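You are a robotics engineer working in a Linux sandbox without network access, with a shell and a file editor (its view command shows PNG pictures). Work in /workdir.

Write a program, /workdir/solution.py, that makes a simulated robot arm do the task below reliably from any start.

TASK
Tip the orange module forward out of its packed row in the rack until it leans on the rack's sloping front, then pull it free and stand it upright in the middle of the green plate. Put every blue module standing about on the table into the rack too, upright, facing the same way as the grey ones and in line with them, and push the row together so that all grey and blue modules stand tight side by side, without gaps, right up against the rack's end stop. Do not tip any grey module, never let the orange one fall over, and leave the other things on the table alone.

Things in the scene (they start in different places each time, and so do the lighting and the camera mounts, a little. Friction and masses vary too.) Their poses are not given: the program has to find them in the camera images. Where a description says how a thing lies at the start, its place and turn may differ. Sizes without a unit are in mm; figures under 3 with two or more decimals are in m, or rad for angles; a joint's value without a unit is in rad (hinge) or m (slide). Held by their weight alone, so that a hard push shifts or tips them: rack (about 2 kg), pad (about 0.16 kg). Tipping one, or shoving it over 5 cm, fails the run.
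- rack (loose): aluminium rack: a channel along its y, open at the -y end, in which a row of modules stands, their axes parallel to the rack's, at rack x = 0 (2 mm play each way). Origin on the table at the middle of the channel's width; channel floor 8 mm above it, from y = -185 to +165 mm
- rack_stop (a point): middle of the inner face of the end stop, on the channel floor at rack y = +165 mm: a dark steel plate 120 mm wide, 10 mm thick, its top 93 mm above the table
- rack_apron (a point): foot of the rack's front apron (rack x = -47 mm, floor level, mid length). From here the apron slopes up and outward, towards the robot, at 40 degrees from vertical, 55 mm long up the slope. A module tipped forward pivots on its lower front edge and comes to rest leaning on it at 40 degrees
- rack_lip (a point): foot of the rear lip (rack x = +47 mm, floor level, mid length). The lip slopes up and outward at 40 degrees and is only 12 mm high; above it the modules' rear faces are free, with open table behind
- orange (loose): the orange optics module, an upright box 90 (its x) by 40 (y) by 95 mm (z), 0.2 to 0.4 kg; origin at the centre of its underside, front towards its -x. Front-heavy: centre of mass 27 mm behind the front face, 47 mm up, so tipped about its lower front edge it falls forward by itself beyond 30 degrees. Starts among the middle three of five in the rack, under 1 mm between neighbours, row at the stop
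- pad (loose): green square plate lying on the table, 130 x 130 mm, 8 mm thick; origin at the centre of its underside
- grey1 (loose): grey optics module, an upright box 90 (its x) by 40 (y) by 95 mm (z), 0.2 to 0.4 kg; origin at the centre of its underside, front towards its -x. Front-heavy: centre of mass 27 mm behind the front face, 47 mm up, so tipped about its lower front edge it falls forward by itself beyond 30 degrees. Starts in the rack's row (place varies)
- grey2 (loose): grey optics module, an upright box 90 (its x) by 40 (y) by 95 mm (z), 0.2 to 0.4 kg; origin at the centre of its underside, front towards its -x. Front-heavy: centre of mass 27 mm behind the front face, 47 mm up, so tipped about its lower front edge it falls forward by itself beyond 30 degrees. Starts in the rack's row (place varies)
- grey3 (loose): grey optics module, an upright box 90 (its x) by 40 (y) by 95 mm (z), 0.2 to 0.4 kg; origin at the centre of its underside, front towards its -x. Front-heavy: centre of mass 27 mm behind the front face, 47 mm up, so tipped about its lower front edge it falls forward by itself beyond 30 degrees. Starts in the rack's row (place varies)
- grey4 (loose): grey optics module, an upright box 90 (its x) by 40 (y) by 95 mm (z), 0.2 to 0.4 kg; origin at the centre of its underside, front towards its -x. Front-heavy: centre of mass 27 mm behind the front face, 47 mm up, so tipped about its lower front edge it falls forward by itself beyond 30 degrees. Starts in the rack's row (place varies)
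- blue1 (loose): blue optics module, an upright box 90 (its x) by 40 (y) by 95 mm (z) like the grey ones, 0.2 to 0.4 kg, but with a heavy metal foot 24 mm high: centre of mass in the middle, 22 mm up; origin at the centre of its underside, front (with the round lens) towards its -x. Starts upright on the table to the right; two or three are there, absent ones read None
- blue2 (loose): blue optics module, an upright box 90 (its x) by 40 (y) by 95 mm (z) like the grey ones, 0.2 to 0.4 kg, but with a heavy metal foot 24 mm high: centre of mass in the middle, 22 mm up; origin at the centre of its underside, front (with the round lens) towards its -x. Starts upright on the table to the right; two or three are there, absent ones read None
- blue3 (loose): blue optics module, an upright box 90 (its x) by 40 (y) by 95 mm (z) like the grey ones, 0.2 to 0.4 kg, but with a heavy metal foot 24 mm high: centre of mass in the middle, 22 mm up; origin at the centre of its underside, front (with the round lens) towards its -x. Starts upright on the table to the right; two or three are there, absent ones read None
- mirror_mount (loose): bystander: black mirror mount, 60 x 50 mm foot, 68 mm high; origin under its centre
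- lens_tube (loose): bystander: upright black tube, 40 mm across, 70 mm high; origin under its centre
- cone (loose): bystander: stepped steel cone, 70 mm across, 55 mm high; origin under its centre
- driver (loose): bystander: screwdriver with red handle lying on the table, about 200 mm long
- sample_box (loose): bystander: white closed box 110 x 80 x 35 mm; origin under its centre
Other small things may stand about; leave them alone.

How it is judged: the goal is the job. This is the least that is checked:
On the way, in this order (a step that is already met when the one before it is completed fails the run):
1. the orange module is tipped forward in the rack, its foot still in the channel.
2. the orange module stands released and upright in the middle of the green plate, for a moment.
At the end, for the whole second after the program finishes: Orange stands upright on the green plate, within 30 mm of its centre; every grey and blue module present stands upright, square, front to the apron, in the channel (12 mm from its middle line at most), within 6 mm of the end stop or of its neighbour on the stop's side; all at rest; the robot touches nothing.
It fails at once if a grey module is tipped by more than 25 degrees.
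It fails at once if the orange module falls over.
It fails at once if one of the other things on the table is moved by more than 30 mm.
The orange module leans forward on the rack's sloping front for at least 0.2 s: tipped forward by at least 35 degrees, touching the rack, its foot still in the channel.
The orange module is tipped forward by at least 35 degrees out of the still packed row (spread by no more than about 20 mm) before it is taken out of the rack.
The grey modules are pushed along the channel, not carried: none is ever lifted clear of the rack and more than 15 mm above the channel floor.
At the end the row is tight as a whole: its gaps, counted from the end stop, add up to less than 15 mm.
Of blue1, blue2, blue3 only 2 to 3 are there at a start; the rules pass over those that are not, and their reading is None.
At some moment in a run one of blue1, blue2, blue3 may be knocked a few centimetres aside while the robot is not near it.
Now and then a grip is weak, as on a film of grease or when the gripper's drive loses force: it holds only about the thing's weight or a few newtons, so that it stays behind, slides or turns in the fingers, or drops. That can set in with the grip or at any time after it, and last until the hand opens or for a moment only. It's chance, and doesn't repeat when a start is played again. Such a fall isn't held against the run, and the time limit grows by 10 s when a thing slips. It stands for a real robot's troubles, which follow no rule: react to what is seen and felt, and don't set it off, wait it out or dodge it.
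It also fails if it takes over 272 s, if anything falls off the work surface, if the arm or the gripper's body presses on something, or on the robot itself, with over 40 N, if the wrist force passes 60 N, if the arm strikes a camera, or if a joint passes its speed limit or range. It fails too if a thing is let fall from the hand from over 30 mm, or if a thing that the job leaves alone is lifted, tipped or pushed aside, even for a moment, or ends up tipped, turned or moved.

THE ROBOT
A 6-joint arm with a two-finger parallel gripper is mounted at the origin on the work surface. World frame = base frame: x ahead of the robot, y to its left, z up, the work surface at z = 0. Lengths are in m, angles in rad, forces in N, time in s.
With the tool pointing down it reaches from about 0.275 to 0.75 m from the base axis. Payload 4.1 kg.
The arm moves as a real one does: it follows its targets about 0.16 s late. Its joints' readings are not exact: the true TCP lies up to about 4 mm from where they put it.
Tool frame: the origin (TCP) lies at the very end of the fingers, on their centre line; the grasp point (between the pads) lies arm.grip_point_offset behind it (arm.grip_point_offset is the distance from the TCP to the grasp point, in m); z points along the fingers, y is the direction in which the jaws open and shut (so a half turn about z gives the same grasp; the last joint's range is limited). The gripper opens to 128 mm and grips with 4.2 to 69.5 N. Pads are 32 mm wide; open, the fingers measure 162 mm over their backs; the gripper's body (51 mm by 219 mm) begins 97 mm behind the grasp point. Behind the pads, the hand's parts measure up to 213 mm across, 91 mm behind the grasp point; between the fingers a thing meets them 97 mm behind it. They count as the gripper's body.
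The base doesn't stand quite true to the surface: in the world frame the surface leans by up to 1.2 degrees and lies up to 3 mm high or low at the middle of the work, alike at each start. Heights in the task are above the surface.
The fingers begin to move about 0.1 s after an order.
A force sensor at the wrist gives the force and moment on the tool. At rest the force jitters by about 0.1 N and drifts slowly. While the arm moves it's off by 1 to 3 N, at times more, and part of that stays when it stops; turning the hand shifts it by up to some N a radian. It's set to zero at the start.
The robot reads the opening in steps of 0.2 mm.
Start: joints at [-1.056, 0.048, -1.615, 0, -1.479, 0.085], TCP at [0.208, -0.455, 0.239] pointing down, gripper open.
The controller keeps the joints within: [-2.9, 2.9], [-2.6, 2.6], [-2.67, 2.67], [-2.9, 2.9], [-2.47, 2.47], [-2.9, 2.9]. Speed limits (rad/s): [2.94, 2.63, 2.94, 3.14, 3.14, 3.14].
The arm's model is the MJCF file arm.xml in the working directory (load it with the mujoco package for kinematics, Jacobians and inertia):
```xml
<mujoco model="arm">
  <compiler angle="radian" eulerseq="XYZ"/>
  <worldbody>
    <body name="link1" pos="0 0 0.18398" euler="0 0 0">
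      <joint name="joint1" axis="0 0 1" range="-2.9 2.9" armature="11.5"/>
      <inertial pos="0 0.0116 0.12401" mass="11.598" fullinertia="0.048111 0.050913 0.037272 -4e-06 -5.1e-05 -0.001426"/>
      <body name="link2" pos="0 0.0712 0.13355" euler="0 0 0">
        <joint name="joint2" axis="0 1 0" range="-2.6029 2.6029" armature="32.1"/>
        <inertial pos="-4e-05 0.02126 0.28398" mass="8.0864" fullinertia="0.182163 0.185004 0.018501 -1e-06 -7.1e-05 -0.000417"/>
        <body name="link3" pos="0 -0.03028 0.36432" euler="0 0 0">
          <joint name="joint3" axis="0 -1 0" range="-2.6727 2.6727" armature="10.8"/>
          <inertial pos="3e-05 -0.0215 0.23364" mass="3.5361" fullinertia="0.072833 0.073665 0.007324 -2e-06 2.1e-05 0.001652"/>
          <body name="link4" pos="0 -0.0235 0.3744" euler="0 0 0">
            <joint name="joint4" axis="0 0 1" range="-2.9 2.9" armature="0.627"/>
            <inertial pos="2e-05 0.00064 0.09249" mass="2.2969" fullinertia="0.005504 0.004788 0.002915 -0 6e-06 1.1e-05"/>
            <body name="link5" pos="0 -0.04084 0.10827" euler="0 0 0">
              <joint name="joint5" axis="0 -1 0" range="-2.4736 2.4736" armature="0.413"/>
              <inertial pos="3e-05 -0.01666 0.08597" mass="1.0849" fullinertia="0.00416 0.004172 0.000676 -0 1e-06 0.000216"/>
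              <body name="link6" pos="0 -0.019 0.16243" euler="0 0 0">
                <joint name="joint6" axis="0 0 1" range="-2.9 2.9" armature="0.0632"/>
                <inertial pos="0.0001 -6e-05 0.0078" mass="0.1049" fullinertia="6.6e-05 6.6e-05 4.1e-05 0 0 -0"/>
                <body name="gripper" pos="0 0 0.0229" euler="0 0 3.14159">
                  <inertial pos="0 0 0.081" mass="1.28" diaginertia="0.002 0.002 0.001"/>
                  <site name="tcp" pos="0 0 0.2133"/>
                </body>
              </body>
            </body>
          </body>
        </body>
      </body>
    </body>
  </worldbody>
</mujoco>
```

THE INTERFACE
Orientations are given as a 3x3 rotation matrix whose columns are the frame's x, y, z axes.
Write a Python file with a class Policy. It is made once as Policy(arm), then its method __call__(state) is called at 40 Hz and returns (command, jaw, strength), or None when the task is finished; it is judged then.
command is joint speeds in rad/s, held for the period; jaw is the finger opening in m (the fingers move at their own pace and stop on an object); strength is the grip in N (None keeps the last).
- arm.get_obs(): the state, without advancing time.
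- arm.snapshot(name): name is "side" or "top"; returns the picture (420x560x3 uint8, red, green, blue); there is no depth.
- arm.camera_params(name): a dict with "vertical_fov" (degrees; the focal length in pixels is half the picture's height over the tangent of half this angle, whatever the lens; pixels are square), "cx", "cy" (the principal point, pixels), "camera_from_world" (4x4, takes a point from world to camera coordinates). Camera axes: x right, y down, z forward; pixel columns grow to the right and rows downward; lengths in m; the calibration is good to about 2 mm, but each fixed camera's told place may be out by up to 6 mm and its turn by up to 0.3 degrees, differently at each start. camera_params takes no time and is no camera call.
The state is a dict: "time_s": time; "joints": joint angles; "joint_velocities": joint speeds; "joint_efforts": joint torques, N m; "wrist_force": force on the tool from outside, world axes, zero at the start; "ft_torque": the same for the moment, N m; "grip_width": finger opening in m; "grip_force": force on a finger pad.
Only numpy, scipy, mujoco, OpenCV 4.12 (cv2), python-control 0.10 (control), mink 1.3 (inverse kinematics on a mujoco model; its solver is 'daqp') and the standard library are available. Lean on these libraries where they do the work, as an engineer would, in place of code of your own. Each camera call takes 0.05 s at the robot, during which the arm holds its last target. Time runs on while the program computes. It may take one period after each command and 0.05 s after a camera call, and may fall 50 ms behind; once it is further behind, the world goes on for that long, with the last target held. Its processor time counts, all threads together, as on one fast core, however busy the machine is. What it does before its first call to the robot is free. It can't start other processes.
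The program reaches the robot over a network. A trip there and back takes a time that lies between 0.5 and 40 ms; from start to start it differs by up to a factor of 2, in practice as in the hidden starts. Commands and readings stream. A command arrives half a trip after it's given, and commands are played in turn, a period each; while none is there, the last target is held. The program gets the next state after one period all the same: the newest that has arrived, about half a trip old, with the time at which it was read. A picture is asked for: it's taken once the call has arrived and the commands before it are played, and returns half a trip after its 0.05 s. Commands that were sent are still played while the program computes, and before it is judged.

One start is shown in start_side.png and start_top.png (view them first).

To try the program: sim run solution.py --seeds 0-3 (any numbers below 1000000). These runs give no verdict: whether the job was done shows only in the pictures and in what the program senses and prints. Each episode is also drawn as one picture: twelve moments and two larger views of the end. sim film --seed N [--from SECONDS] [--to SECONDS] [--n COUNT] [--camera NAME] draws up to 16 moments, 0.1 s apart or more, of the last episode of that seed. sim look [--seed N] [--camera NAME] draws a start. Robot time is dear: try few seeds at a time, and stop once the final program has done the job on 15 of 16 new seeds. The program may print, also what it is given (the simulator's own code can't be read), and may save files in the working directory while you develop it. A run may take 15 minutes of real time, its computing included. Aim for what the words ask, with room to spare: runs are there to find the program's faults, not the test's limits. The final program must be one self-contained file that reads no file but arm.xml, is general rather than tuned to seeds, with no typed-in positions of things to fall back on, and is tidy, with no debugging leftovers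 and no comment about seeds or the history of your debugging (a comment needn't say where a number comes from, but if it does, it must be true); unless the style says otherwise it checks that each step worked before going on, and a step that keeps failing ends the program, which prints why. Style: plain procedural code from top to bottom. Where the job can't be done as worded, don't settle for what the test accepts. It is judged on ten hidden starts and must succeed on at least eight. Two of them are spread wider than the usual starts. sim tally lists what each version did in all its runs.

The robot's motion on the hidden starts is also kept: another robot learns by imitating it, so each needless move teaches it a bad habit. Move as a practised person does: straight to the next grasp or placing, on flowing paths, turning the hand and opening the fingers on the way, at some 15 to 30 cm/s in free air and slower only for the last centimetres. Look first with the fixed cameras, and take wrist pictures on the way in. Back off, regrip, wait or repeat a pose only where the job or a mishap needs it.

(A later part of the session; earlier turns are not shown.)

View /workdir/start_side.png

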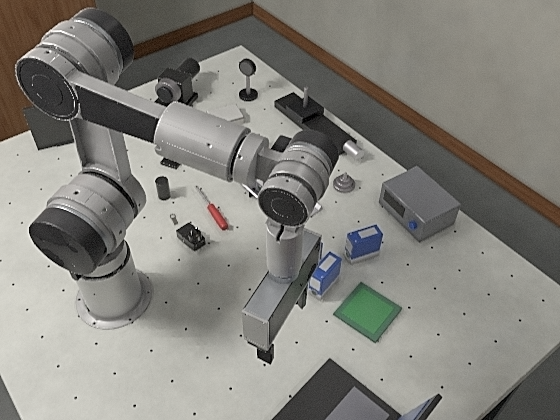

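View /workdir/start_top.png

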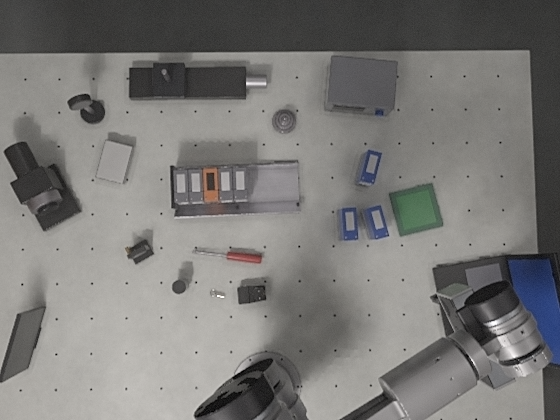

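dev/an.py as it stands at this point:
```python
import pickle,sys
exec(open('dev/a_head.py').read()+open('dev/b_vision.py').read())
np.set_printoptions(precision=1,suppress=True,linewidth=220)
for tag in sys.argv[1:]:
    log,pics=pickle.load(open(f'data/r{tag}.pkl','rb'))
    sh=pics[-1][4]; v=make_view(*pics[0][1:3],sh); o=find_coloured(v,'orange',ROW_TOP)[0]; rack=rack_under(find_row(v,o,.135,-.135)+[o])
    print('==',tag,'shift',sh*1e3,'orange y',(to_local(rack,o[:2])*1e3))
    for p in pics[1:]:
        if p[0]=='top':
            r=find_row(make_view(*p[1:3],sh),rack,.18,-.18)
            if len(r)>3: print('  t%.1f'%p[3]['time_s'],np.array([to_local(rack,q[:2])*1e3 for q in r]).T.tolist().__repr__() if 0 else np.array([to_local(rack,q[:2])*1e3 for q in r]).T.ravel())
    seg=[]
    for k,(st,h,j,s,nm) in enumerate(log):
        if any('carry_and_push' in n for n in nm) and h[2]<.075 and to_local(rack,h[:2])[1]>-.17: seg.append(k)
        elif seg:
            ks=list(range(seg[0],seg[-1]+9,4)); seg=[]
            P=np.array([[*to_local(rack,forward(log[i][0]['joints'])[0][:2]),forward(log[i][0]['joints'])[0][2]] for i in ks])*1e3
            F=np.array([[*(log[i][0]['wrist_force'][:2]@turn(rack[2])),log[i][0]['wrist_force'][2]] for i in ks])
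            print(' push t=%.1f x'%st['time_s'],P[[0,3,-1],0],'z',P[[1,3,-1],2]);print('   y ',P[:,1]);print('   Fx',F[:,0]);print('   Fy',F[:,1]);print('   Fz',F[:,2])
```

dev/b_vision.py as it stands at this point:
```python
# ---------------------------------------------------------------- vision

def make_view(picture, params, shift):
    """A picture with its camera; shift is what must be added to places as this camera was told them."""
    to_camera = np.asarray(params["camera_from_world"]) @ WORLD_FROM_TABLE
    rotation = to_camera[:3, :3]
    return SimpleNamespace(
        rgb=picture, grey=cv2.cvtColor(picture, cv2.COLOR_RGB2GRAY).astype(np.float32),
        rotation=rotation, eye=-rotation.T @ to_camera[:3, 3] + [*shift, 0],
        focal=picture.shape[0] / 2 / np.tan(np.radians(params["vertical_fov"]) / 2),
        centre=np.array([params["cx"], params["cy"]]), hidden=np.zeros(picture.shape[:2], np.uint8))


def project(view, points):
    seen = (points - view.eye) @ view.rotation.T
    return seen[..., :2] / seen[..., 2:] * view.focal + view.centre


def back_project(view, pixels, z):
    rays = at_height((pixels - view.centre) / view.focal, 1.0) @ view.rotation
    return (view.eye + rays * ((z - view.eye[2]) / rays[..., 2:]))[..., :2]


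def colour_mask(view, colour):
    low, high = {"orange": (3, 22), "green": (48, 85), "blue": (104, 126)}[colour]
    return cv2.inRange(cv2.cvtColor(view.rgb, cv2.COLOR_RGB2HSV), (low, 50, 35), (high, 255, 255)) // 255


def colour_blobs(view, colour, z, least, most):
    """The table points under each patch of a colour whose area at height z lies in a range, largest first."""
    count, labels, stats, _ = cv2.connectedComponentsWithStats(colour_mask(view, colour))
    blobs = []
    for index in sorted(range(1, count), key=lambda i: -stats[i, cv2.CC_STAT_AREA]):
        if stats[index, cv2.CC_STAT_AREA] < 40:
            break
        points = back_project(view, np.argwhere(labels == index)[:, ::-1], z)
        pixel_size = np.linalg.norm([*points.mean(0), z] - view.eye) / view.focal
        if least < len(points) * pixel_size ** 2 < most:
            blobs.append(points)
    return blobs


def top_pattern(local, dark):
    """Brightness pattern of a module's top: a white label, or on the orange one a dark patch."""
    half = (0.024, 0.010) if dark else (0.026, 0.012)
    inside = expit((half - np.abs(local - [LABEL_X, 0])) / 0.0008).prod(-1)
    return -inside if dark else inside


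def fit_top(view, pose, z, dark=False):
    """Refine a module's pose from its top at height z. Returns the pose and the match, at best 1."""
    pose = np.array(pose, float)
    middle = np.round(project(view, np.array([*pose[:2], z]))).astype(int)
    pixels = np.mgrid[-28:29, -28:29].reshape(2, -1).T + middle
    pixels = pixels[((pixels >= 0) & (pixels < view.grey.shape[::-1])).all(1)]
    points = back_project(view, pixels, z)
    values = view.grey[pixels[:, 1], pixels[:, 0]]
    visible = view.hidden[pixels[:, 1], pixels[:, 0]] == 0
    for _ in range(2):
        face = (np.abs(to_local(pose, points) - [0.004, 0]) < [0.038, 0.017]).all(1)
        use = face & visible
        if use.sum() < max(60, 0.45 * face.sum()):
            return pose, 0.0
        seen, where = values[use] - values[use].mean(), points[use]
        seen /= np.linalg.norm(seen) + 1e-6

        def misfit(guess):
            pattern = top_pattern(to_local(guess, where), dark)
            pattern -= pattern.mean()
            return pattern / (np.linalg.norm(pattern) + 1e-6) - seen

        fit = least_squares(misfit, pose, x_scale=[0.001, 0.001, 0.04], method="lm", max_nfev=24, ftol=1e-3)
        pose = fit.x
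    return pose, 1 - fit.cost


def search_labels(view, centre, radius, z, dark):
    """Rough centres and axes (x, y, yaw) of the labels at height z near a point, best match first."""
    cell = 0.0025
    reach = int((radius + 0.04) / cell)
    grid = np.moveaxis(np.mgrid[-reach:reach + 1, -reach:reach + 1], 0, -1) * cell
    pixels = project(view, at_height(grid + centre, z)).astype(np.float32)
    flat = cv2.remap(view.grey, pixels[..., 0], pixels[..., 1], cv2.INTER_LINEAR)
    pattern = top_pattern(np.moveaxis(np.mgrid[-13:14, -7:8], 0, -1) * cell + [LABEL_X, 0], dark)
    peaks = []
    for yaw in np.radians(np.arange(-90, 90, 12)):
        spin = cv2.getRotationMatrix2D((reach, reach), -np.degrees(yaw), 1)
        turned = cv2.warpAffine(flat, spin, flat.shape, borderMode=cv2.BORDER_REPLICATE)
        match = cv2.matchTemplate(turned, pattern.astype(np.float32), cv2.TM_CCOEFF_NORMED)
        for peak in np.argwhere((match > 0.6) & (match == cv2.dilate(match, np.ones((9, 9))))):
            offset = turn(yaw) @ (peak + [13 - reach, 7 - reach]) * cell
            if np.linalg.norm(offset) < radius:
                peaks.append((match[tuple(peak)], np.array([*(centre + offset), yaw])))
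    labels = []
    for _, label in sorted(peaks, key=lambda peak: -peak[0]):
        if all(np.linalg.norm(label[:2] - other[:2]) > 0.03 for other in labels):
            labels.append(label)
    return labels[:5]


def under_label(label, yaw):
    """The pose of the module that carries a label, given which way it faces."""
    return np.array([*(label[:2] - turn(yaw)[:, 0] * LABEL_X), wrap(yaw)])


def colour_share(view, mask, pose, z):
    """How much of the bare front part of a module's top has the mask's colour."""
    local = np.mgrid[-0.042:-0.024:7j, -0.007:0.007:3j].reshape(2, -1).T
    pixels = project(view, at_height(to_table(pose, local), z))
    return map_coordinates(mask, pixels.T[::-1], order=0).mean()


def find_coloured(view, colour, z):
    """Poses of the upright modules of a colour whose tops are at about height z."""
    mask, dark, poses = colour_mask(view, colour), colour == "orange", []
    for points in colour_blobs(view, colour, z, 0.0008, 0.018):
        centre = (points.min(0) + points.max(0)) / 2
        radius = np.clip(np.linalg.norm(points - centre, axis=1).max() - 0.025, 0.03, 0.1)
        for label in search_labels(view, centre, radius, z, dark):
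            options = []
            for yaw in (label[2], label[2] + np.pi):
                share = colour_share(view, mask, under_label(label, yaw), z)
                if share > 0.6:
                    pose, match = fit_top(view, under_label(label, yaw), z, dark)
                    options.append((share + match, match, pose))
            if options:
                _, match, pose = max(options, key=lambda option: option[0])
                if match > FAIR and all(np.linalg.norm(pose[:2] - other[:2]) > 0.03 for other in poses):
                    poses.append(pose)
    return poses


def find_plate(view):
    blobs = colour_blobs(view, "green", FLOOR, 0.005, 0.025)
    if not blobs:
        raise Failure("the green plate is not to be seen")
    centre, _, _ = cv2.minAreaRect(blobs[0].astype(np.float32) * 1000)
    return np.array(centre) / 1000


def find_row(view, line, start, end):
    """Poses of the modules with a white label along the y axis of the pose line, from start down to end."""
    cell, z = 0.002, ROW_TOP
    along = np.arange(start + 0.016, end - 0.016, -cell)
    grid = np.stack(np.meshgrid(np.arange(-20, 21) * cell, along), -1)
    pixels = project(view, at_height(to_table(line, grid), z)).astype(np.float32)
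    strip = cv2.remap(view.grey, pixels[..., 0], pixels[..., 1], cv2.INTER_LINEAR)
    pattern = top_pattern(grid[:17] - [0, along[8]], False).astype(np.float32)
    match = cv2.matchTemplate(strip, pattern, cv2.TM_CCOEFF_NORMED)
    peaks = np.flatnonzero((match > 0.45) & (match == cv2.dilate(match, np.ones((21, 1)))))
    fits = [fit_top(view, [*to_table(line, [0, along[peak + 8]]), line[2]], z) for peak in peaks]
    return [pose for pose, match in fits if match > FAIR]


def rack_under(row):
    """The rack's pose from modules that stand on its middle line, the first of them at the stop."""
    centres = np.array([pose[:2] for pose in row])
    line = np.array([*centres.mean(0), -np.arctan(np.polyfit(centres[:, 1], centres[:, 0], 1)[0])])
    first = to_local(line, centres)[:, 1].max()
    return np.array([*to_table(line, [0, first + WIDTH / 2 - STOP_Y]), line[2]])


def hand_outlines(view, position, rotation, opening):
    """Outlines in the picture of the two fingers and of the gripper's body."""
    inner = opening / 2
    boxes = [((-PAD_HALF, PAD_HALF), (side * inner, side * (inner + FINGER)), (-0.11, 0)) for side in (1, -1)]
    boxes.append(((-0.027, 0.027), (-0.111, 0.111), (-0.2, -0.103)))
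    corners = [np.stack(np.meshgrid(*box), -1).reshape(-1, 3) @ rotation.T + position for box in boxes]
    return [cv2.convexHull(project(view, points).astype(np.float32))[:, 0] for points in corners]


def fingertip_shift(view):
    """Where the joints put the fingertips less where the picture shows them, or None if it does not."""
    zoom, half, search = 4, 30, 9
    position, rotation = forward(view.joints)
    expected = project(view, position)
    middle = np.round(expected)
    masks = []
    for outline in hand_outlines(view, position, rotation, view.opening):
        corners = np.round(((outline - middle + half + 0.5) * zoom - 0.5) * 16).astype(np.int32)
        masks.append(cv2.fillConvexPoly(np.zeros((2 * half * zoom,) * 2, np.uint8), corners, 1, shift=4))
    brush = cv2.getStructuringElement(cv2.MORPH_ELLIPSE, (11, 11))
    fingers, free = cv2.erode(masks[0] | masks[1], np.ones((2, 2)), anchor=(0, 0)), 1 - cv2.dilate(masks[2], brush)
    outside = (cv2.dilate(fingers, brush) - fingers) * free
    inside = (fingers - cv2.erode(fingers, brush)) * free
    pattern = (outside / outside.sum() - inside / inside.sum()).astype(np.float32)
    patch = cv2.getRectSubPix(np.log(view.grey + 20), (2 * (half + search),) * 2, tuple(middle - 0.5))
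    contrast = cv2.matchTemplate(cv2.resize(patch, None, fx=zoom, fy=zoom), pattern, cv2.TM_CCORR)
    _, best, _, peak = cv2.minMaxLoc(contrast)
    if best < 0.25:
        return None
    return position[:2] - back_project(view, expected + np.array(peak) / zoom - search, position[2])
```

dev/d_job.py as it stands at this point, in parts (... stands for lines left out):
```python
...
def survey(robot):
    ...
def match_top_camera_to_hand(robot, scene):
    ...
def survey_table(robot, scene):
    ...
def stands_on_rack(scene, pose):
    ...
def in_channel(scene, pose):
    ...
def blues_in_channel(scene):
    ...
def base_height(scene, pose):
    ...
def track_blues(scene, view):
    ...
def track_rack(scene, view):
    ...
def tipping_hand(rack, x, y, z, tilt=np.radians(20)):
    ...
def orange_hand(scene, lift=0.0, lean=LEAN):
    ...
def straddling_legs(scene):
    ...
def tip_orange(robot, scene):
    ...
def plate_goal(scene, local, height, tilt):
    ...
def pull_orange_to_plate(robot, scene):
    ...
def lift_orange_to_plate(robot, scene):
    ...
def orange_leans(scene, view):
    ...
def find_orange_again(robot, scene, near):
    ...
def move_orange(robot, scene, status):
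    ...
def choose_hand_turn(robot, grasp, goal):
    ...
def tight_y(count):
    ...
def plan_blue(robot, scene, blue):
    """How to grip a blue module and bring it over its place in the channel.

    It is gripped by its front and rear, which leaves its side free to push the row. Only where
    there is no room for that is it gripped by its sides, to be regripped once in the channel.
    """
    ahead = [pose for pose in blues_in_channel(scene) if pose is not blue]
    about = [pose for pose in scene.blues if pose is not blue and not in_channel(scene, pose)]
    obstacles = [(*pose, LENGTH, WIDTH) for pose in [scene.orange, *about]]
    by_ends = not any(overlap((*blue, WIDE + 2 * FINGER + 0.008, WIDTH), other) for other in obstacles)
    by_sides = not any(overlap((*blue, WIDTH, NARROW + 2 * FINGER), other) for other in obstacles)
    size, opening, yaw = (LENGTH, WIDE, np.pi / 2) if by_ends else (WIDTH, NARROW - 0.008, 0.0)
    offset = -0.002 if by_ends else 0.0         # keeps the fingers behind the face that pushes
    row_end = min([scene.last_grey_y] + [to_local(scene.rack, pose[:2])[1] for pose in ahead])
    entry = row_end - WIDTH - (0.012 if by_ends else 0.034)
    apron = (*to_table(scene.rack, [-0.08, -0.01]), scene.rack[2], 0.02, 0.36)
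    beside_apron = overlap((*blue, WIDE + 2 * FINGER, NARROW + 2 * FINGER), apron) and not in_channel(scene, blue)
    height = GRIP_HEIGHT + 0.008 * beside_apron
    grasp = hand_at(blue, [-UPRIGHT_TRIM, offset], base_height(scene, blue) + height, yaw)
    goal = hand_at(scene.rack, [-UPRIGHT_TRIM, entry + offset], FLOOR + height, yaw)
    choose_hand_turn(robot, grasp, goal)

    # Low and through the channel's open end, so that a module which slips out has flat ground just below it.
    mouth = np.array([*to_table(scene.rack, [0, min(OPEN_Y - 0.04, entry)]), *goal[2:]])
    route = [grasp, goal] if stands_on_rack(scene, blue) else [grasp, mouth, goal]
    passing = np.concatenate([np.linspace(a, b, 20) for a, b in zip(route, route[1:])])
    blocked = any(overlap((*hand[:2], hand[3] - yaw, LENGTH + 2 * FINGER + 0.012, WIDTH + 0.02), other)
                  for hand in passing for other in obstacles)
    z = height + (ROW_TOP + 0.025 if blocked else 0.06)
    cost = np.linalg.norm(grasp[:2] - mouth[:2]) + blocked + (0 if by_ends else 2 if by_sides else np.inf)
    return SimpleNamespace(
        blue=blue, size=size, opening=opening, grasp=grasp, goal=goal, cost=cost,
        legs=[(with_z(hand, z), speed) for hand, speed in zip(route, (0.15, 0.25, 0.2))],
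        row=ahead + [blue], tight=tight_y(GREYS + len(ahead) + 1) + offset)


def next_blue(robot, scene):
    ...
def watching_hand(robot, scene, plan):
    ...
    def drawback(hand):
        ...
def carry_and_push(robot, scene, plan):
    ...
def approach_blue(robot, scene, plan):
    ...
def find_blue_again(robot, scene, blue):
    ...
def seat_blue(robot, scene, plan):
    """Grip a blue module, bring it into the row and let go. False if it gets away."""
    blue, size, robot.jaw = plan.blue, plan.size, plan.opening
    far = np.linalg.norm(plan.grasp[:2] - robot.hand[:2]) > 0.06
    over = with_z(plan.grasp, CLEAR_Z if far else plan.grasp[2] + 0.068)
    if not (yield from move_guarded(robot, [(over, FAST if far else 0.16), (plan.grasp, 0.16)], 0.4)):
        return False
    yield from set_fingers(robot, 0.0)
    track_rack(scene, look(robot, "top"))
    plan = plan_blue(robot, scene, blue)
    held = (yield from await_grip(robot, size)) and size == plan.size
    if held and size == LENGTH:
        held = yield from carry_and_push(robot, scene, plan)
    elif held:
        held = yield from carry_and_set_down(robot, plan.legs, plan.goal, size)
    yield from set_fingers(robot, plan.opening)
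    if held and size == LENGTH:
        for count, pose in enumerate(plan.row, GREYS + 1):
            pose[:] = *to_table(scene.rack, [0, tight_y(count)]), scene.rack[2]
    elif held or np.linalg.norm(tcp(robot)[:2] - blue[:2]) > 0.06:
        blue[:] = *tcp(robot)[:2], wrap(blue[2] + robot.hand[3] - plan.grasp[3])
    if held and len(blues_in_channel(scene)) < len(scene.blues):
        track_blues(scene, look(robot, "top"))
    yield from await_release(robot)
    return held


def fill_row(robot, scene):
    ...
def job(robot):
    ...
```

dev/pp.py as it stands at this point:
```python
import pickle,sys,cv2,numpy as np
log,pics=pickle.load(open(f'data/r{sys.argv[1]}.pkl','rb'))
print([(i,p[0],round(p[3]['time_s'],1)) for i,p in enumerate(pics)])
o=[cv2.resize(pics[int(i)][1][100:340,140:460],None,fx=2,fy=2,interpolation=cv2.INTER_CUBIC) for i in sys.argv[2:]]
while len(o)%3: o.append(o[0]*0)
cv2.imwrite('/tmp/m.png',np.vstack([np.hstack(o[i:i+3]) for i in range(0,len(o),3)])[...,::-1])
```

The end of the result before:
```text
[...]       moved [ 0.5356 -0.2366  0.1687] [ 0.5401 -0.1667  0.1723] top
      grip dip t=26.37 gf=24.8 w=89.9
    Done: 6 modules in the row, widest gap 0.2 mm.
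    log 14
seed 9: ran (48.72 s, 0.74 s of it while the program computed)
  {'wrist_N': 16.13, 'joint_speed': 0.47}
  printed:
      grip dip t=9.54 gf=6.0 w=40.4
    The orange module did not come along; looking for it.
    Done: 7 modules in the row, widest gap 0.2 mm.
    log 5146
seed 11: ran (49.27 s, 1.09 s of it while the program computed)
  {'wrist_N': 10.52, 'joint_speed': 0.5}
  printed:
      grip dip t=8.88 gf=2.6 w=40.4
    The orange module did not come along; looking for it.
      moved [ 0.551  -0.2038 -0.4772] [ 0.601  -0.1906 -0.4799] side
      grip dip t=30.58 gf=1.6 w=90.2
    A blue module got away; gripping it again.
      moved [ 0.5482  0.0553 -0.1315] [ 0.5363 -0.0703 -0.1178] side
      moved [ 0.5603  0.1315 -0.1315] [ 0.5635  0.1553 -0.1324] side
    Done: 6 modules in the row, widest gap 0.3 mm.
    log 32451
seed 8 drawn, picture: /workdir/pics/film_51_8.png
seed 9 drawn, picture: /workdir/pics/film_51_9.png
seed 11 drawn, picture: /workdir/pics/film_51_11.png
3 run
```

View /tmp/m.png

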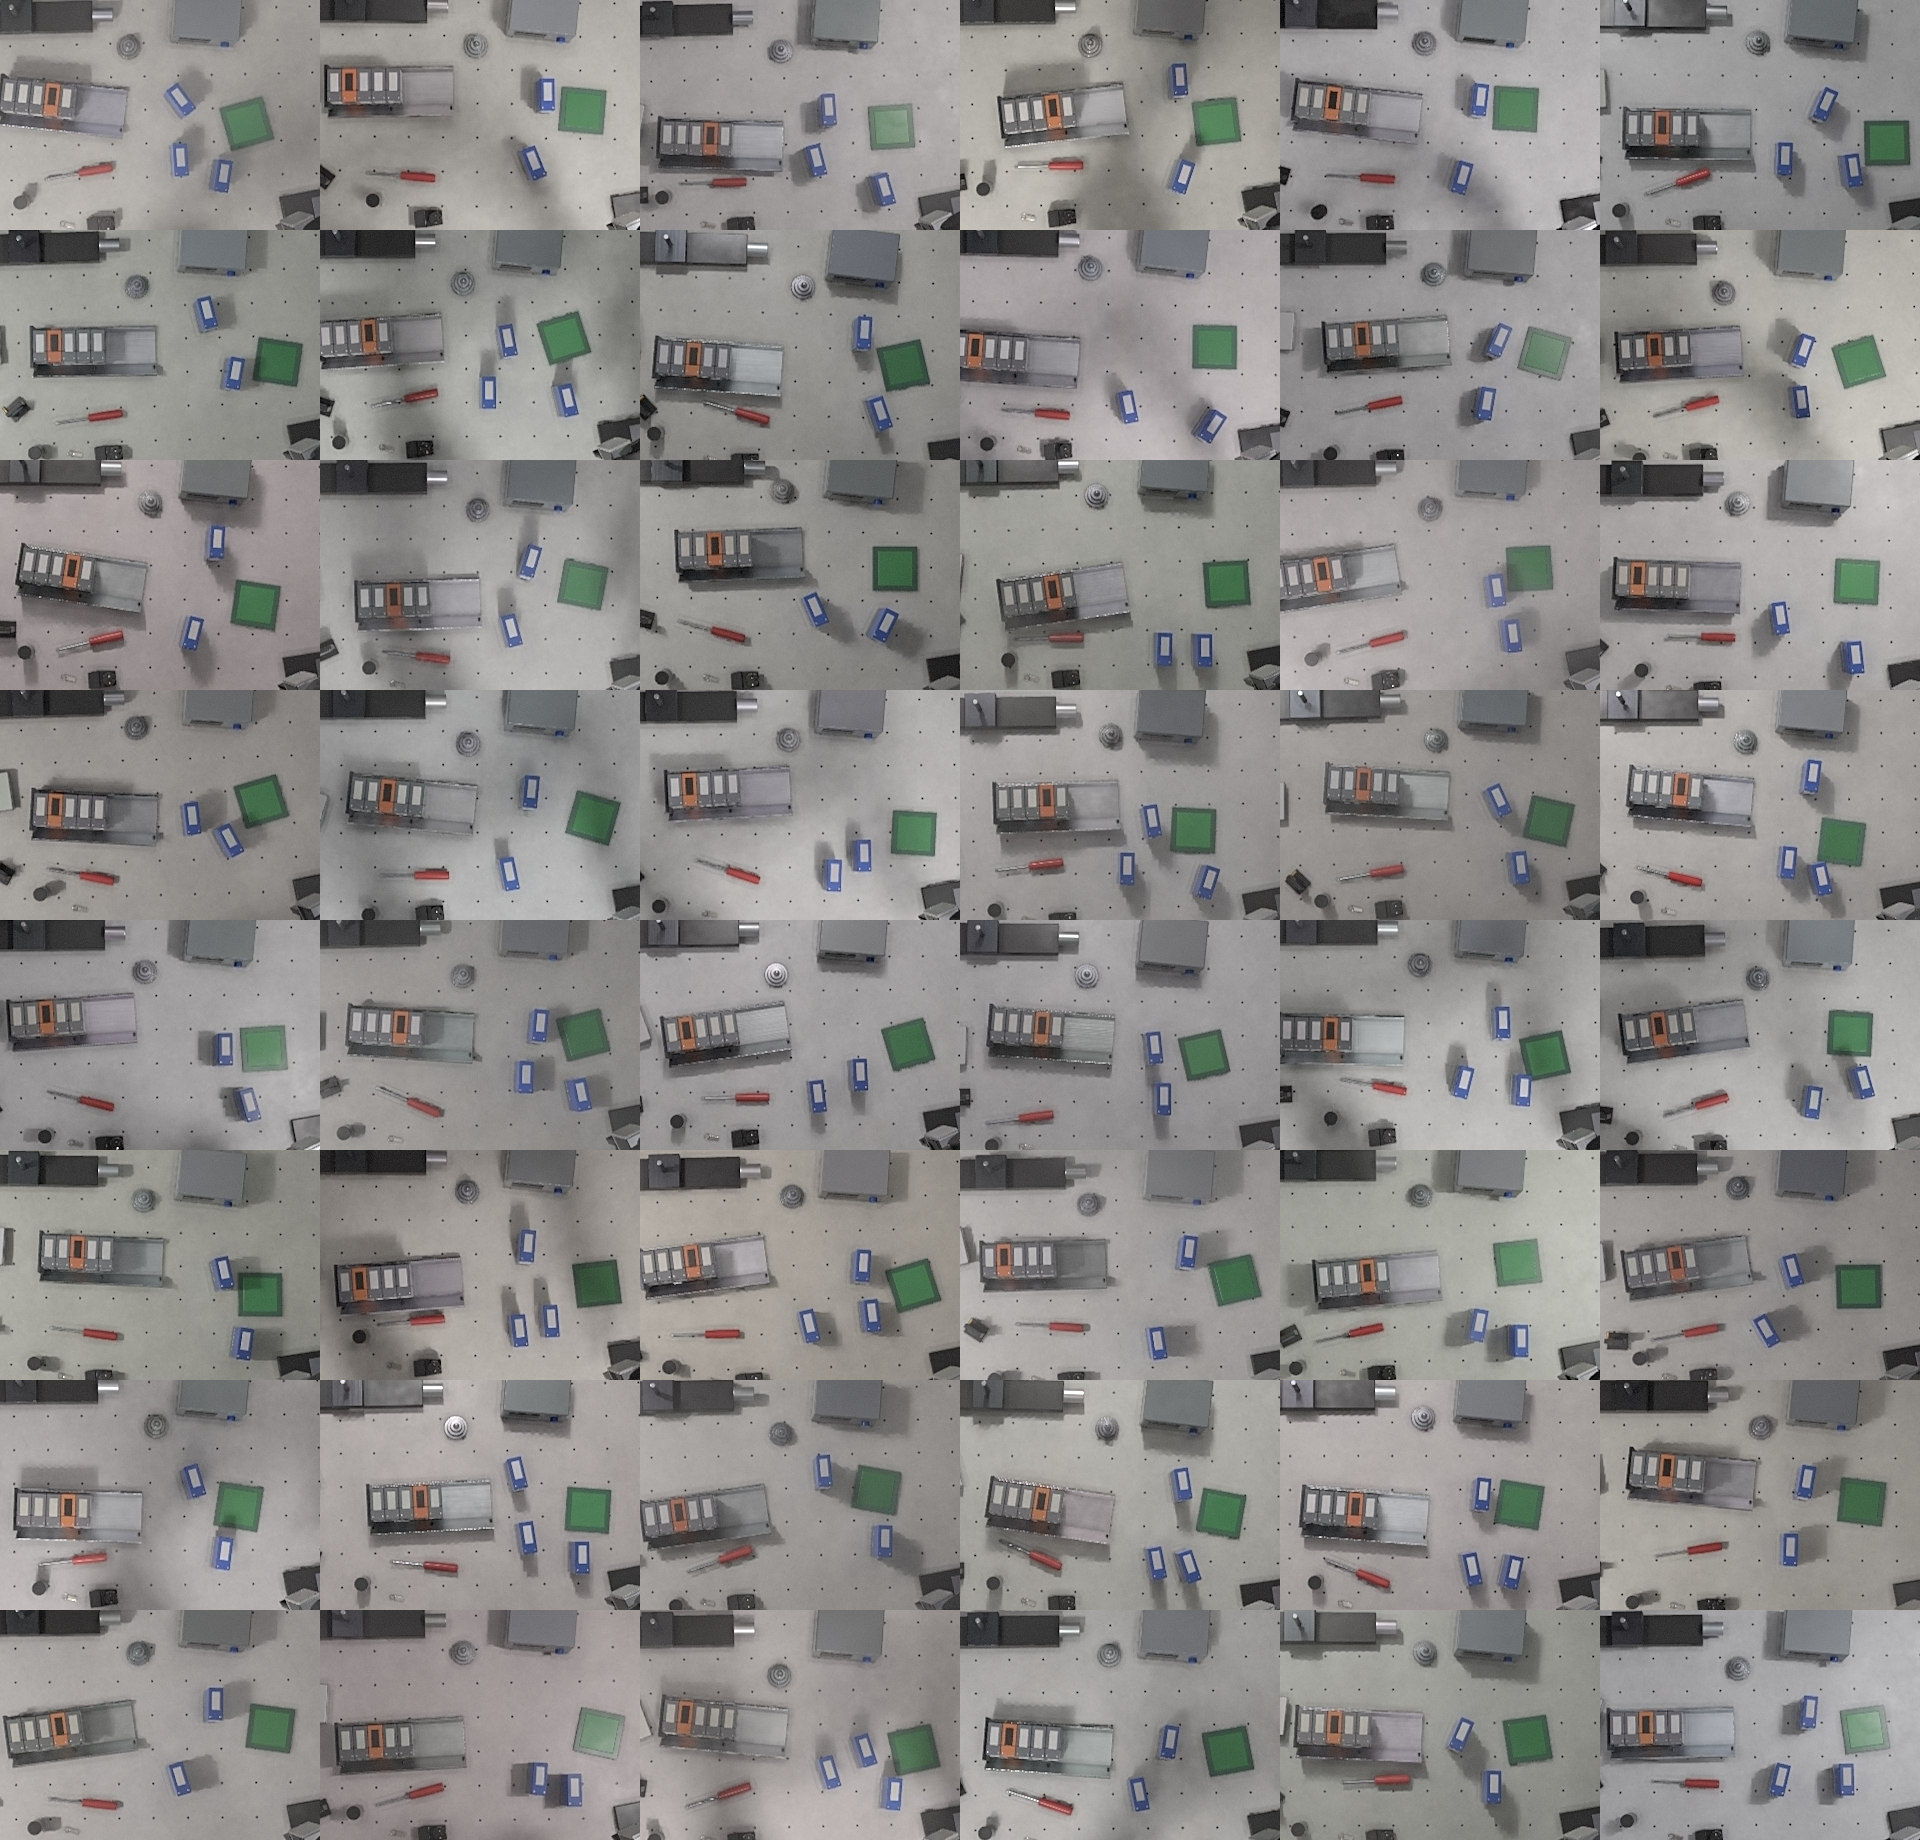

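```bash
cd /workdir; python dev/an.py 32451 | cut -c1-200; cat > dev/tl.py <<'E'
import pickle,glob,time
exec(open('dev/a_head.py').read()+open('dev/b_vision.py').read())
P=pickle.load(open(sorted(glob.glob('data/g*'))[0],'rb'))['top'][1]
for i in range(100,148):
    v=make_view(cv2.imread(f'data/looks/{i}.png')[...,::-1].copy(),P,[0,0]); t=time.process_time()
    o=find_coloured(v,'orange',ROW_TOP); g=find_row(v,o[0],.135,-.135) if o else []; b=find_coloured(v,'blue',HEIGHT)
    pl=colour_blobs(v,'green',FLOOR,.001,.03); r=cv2.minAreaRect(pl[0].astype(np.float32)*1000)[1] if pl else (0,0)
    print(i,len(o),len(g),len(b),'%.2f'%min([fit_top(v,p,ROW_TOP)[1] for p in g]+[fit_top(v,p,HEIGHT)[1] for p in b]),'yaw %.2f'%max(abs(p[2]) for p in b+o),'plate %d %d n%d'%(*r,len(pl[0]) if pl else 0),'%.2f'%(time.process_time()-t),end=' | ' if i%2==0 else '\n')
E
python dev/tl.py
```

```text
== 32451 shift [11.1  0.7] orange y [ 0.3 64.2]
  t7.9 [  0.4   0.3   0.2   0.1 145.1 104.4  23.  -17.3]
  t13.9 [ -0.1  -0.2  -0.1  -0.1 145.  104.4  22.3 -17.6]
  t20.1 [  0.4   0.5   0.1  -0.  145.1 104.4  22.2 -17.5]
  t28.9 [ -0.1  -0.   -0.2  -0.2 145.  104.4  21.  -18.8]
  t33.8 [ -0.2  -0.3  -0.2  -0.1 144.8 104.3  21.  -18.9]
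  t41.7 [ -0.   -0.4   0.9   0.7  -1.2 168.  127.9  88.   48.    6.9]
  t47.9 [ -0.5  -0.6   0.7   0.8  -1.2  -0.7 168.5 128.2  88.4  48.5   8.4 -31.5]
 push t=38.0 x [-3.3 -3.  -1.7] z [77.7 72.4 71.1]
   y  [-73.9 -73.9 -71.6 -67.  -60.8 -54.3 -48.1 -42.2 -36.4 -31.7 -27.1 -23.7 -21.8 -20.5 -19.3 -18.2 -17.  -15.8 -14.6 -13.4 -12.2 -11.4 -10.9 -10.6  -9.6]
   Fx [ 0.1 -0.1  0.3 -0.2 -0.   0.2  0.4  0.   0.  -0.1  0.2  0.1  0.1  0.4  0.4  0.2  0.4  0.2  0.3  0.2  0.2  0.  -0.  -0.  -0.1]
   Fy [ 0.2 -0.1 -2.  -1.9 -1.3 -0.6 -0.8 -0.7 -1.2 -5.7 -6.1 -5.  -4.8 -4.7 -4.7 -4.8 -4.7 -4.9 -4.6 -4.6 -4.8 -4.9 -4.7 -0.4  0.5]
   Fz [-2.9 -3.7 -3.5 -3.3 -3.5 -3.4 -3.4 -3.3 -3.5 -3.  -2.6 -2.5 -3.6 -4.1 -4.1 -3.8 -4.  -4.3 -3.8 -4.3 -3.8 -3.6 -3.6 -0.1 -0.3]
 push t=45.6 x [-1.2 -3.8 -2. ] z [82.7 66.5 63.5]
   y  [-48.1 -47.8 -48.3 -47.  -43.9 -40.6 -38.1 -36.6 -35.5 -34.5 -33.9 -33.6]
   Fx [-0.2 -0.3  0.2  0.3  0.1  0.3  0.   0.1  0.   0.1  0.5 -0.1]
   Fy [ 1.1  0.4  0.4 -0.2 -0.   0.9  0.3  0.4 -0.1 -0.6 -5.8 -3.8]
   Fz [-2.  -3.9 -4.2 -4.5 -3.9 -3.4 -3.5 -3.4 -3.5 -3.6 -2.8 -2.8]
100 1 4 3 0.97 yaw 0.64 plate 111 112 n1355 0.09 | 101 1 4 2 0.97 yaw 0.39 plate 120 119 n1568 0.08
102 1 4 3 0.95 yaw 0.29 plate 0 0 n0 0.10 | 103 1 4 2 0.97 yaw 0.32 plate 121 122 n1591 0.08
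104 1 4 2 0.96 yaw 0.28 plate 120 118 n1538 0.07 | 105 1 4 3 0.97 yaw 0.42 plate 128 128 n1763 0.08
106 1 4 2 0.95 yaw 0.25 plate 128 126 n1783 0.07 | 107 1 4 3 0.95 yaw 0.24 plate 123 125 n1688 0.08
108 1 4 2 0.96 yaw 0.33 plate 128 129 n1844 0.09 | 109 1 4 2 0.96 yaw 0.57 plate 120 117 n1596 0.07
110 1 4 2 0.96 yaw 0.40 plate 87 92 n515 0.07 | 111 1 4 2 0.97 yaw 0.33 plate 119 120 n1588 0.06
112 1 4 2 0.97 yaw 0.25 plate 124 122 n1663 0.09 | 113 1 4 2 0.96 yaw 0.29 plate 116 116 n1467 0.08
114 1 4 2 0.96 yaw 0.46 plate 126 127 n1789 0.08 | 115 1 4 2 0.97 yaw 0.16 plate 128 130 n1850 0.09
116 1 4 2 0.97 yaw 0.17 plate 108 111 n1205 0.08 | 117 1 5 2 0.54 yaw 0.16 plate 120 119 n1576 0.10
118 1 4 2 0.97 yaw 0.50 plate 124 124 n1655 0.07 | 119 1 4 2 0.97 yaw 0.21 plate 126 129 n1784 0.07
120 1 4 2 0.97 yaw 0.08 plate 121 121 n1614 0.08 | 121 1 4 3 0.97 yaw 0.32 plate 119 119 n1562 0.09
122 1 4 2 0.95 yaw 0.43 plate 113 114 n1405 0.09 | 123 1 4 3 0.95 yaw 0.22 plate 122 121 n1656 0.10
124 1 4 2 0.96 yaw 0.28 plate 106 108 n1223 0.07 | 125 1 4 3 0.97 yaw 0.21 plate 116 118 n1466 0.09
126 1 4 2 0.95 yaw 0.16 plate 124 126 n1710 0.07 | 127 1 4 2 0.96 yaw 0.10 plate 115 117 n1470 0.08
128 1 4 3 0.97 yaw 0.24 plate 122 124 n1617 0.08 | 129 1 4 2 0.96 yaw 0.28 plate 126 124 n1694 0.07
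130 1 4 2 0.94 yaw 0.22 plate 125 125 n1738 0.07 | 131 1 4 3 0.97 yaw 0.12 plate 119 120 n1554 0.10
132 1 4 3 0.94 yaw 0.24 plate 123 123 n1675 0.07 | 133 1 4 2 0.95 yaw 0.16 plate 128 127 n1746 0.06
134 1 4 2 0.96 yaw 0.18 plate 116 113 n1395 0.06 | 135 1 4 2 0.96 yaw 0.53 plate 125 124 n1677 0.07
136 1 4 2 0.97 yaw 0.29 plate 119 120 n1567 0.09 | 137 1 4 3 0.95 yaw 0.24 plate 126 124 n1699 0.14
138 1 4 2 0.95 yaw 0.16 plate 107 108 n1221 0.09 | 139 1 4 3 0.96 yaw 0.33 plate 125 126 n1745 0.13
140 1 4 3 0.97 yaw 0.21 plate 122 122 n1666 0.09 | 141 1 4 2 0.96 yaw 0.16 plate 127 126 n1742 0.09
142 1 4 2 0.96 yaw 0.30 plate 118 116 n1490 0.09 | 143 1 4 2 0.97 yaw 0.07 plate 69 36 n179 0.11
144 1 4 3 0.97 yaw 0.31 plate 109 109 n1319 0.09 | 145 1 4 2 0.98 yaw 0.21 plate 126 126 n1715 0.07
146 1 4 2 0.97 yaw 0.40 plate 126 127 n1772 0.09 | 147 1 4 3 0.96 yaw 0.23 plate 100 66 n459 0.08
```

```bash
cd /workdir; python - <<'E'
def sub(s,a,b,new):
    i=s.index(a); j=s.index(b,i); return s[:i]+new+s[j:]
def rep(s,a,b):
    assert a in s,a
    return s.replace(a,b)
s=open('dev/b_vision.py').read()
s=sub(s,"def colour_mask","def colour_blobs",'''def colour_mask(view, colour):
    """Pixels of a colour. The table sets the white balance; the bar is low because glare pales the colours."""
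    low, high, least = {"orange": (2, 22, 26), "green": (42, 88, 14), "blue": (102, 128, 22)}[colour]
    table = np.median(view.rgb[100:340:8, 100:460:8], axis=(0, 1))
    balanced = cv2.transform(view.rgb, np.diag(table.mean() / table))
    hue, saturation, value = cv2.split(cv2.cvtColor(cv2.blur(balanced, (2, 2)), cv2.COLOR_RGB2HSV))
    chroma = cv2.multiply(saturation, value, scale=1 / 255)
    return ((hue >= low) & (hue <= high) & (chroma >= least)).astype(np.uint8)


'''.replace("cv2.blur(balanced, (2, 2))","balanced"))
s=rep(s,'''    fits = [fit_top(view, [*to_table(line, [0, along[peak + 8]]), line[2]], z) for peak in peaks]
    return [pose for pose, match in fits if match > FAIR]
''','''    row = []
    for peak in peaks:
        guess = np.array([*to_table(line, [0, along[peak + 8]]), line[2]])
        pose, match = fit_top(view, guess, z)
        if match > FAIR and np.linalg.norm(pose[:2] - guess[:2]) < 0.012 and abs(pose[2] - guess[2]) < 0.15:
            row.append(pose)
    return row
''')
s=rep(s,'''        fit = least_squares''','''        fit = least_squares''')
s=rep(s,'''        seen /= np.linalg.norm(seen) + 1e-6
''','''        if seen.std() < 7:
            return pose, 0.0
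        seen /= np.linalg.norm(seen)
''')
open('dev/b_vision.py','w').write(s)

s=open('dev/d_job.py').read()
s=rep(s,'''    there is no room for that is it gripped by its sides, to be regripped once in the channel.
''','''    there is no room for that is it gripped by its sides. Then, or if it has come to stand askew
    on the rack's edge, it is just stood in the channel, to be pushed home afterwards.
''')
s=rep(s,'''    offset = -0.002 if by_ends''','''    outline = (*to_table(scene.rack, [-0.005, -0.01]), scene.rack[2], 0.13, 0.36)
    pushes = by_ends and (in_channel(scene, blue) or not overlap((*blue, LENGTH, WIDTH), outline))
    offset = -0.002 if by_ends''')
s=rep(s,"(0.012 if by_ends else 0.034)","(0.012 if pushes else 0.034)")
s=rep(s,"blue=blue, size=size,","blue=blue, pushes=pushes, size=size,")
s=s.replace("if held and size == LENGTH:","if held and plan.pushes:")
open('dev/d_job.py','w').write(s)
E
cat >> dev/tl.py <<'E'
o=[]
for i in (102,110,116,117,119,134,143,147,106,112,141,114):
    v=make_view(cv2.imread(f'data/looks/{i}.png')[...,::-1].copy(),P,[0,0])
    o.append(np.vstack([v.rgb[70:300,150:470],np.dstack([colour_mask(v,c)*255 for c in ('orange','green','blue')])[70:300,150:470]]))
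cv2.imwrite('/tmp/m.png',np.vstack([np.hstack(o[:6]),np.hstack(o[6:])])[...,::-1])
E
python dev/tl.py
```

View /tmp/m.png

```text
100 1 4 3 0.97 yaw 0.64 plate 125 127 n1762 0.19 | 101 1 4 2 0.97 yaw 0.39 plate 134 133 n1964 0.10
102 1 4 3 0.95 yaw 0.29 plate 122 121 n1629 0.09 | 103 1 4 2 0.97 yaw 0.32 plate 130 130 n1872 0.10
104 1 4 2 0.96 yaw 0.28 plate 131 130 n1873 0.12 | 105 1 4 3 0.97 yaw 0.42 plate 122 128 n1762 0.09
106 1 4 2 0.95 yaw 0.25 plate 128 126 n1758 0.14 | 107 1 4 3 0.95 yaw 0.24 plate 126 128 n1797 0.14
108 1 4 2 0.96 yaw 0.33 plate 129 130 n1851 0.10 | 109 1 4 2 0.96 yaw 0.57 plate 129 131 n1889 0.12
110 1 4 2 0.96 yaw 0.40 plate 118 116 n1466 0.14 | 111 1 4 2 0.97 yaw 0.33 plate 130 130 n1884 0.15
112 1 4 2 0.97 yaw 0.25 plate 130 130 n1841 0.17 | 113 1 4 2 0.96 yaw 0.29 plate 128 128 n1818 0.15
114 1 4 2 0.96 yaw 0.46 plate 127 126 n1793 0.11 | 115 1 4 2 0.97 yaw 0.16 plate 129 130 n1866 0.08
116 1 4 2 0.97 yaw 0.17 plate 128 129 n1746 0.09 | 117 1 4 2 0.95 yaw 0.16 plate 132 131 n1911 0.09
118 1 4 2 0.97 yaw 0.50 plate 124 127 n1728 0.08 | 119 1 4 2 0.97 yaw 0.21 plate 131 130 n1866 0.08
120 1 4 2 0.97 yaw 0.08 plate 128 127 n1809 0.08 | 121 1 4 3 0.97 yaw 0.32 plate 125 125 n1744 0.12
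122 1 4 2 0.95 yaw 0.43 plate 121 120 n1606 0.11 | 123 1 4 3 0.95 yaw 0.22 plate 130 129 n1866 0.10
124 1 4 2 0.96 yaw 0.28 plate 127 129 n1791 0.09 | 125 1 4 3 0.97 yaw 0.21 plate 125 126 n1708 0.09
126 1 4 2 0.95 yaw 0.16 plate 128 129 n1833 0.08 | 127 1 4 2 0.96 yaw 0.10 plate 123 123 n1692 0.11
128 1 4 3 0.97 yaw 0.24 plate 124 125 n1696 0.10 | 129 1 4 2 0.96 yaw 0.28 plate 130 129 n1849 0.09
130 1 4 2 0.94 yaw 0.22 plate 122 126 n1759 0.09 | 131 1 4 3 0.97 yaw 0.12 plate 122 125 n1678 0.10
132 1 4 3 0.94 yaw 0.24 plate 127 129 n1827 0.15 | 133 1 4 2 0.95 yaw 0.16 plate 128 131 n1868 0.07
134 1 4 2 0.96 yaw 0.18 plate 127 127 n1792 0.07 | 135 1 4 2 0.96 yaw 0.53 plate 122 125 n1704 0.07
136 1 4 2 0.97 yaw 0.29 plate 130 131 n1863 0.08 | 137 1 4 3 0.95 yaw 0.24 plate 130 130 n1888 0.10
138 1 4 2 0.95 yaw 0.16 plate 120 122 n1579 0.07 | 139 1 4 3 0.96 yaw 0.33 plate 129 129 n1855 0.09
140 1 4 3 0.97 yaw 0.21 plate 130 131 n1883 0.13 | 141 1 4 2 0.96 yaw 0.16 plate 131 129 n1893 0.07
142 1 4 2 0.96 yaw 0.30 plate 126 125 n1748 0.08 | 143 1 4 2 0.97 yaw 0.07 plate 122 121 n1613 0.08
144 1 4 3 0.97 yaw 0.31 plate 124 123 n1673 0.10 | 145 1 4 2 0.98 yaw 0.21 plate 126 127 n1784 0.07
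146 1 4 2 0.97 yaw 0.40 plate 128 129 n1835 0.08 | 147 1 4 3 0.96 yaw 0.23 plate 120 119 n1544 0.09
```

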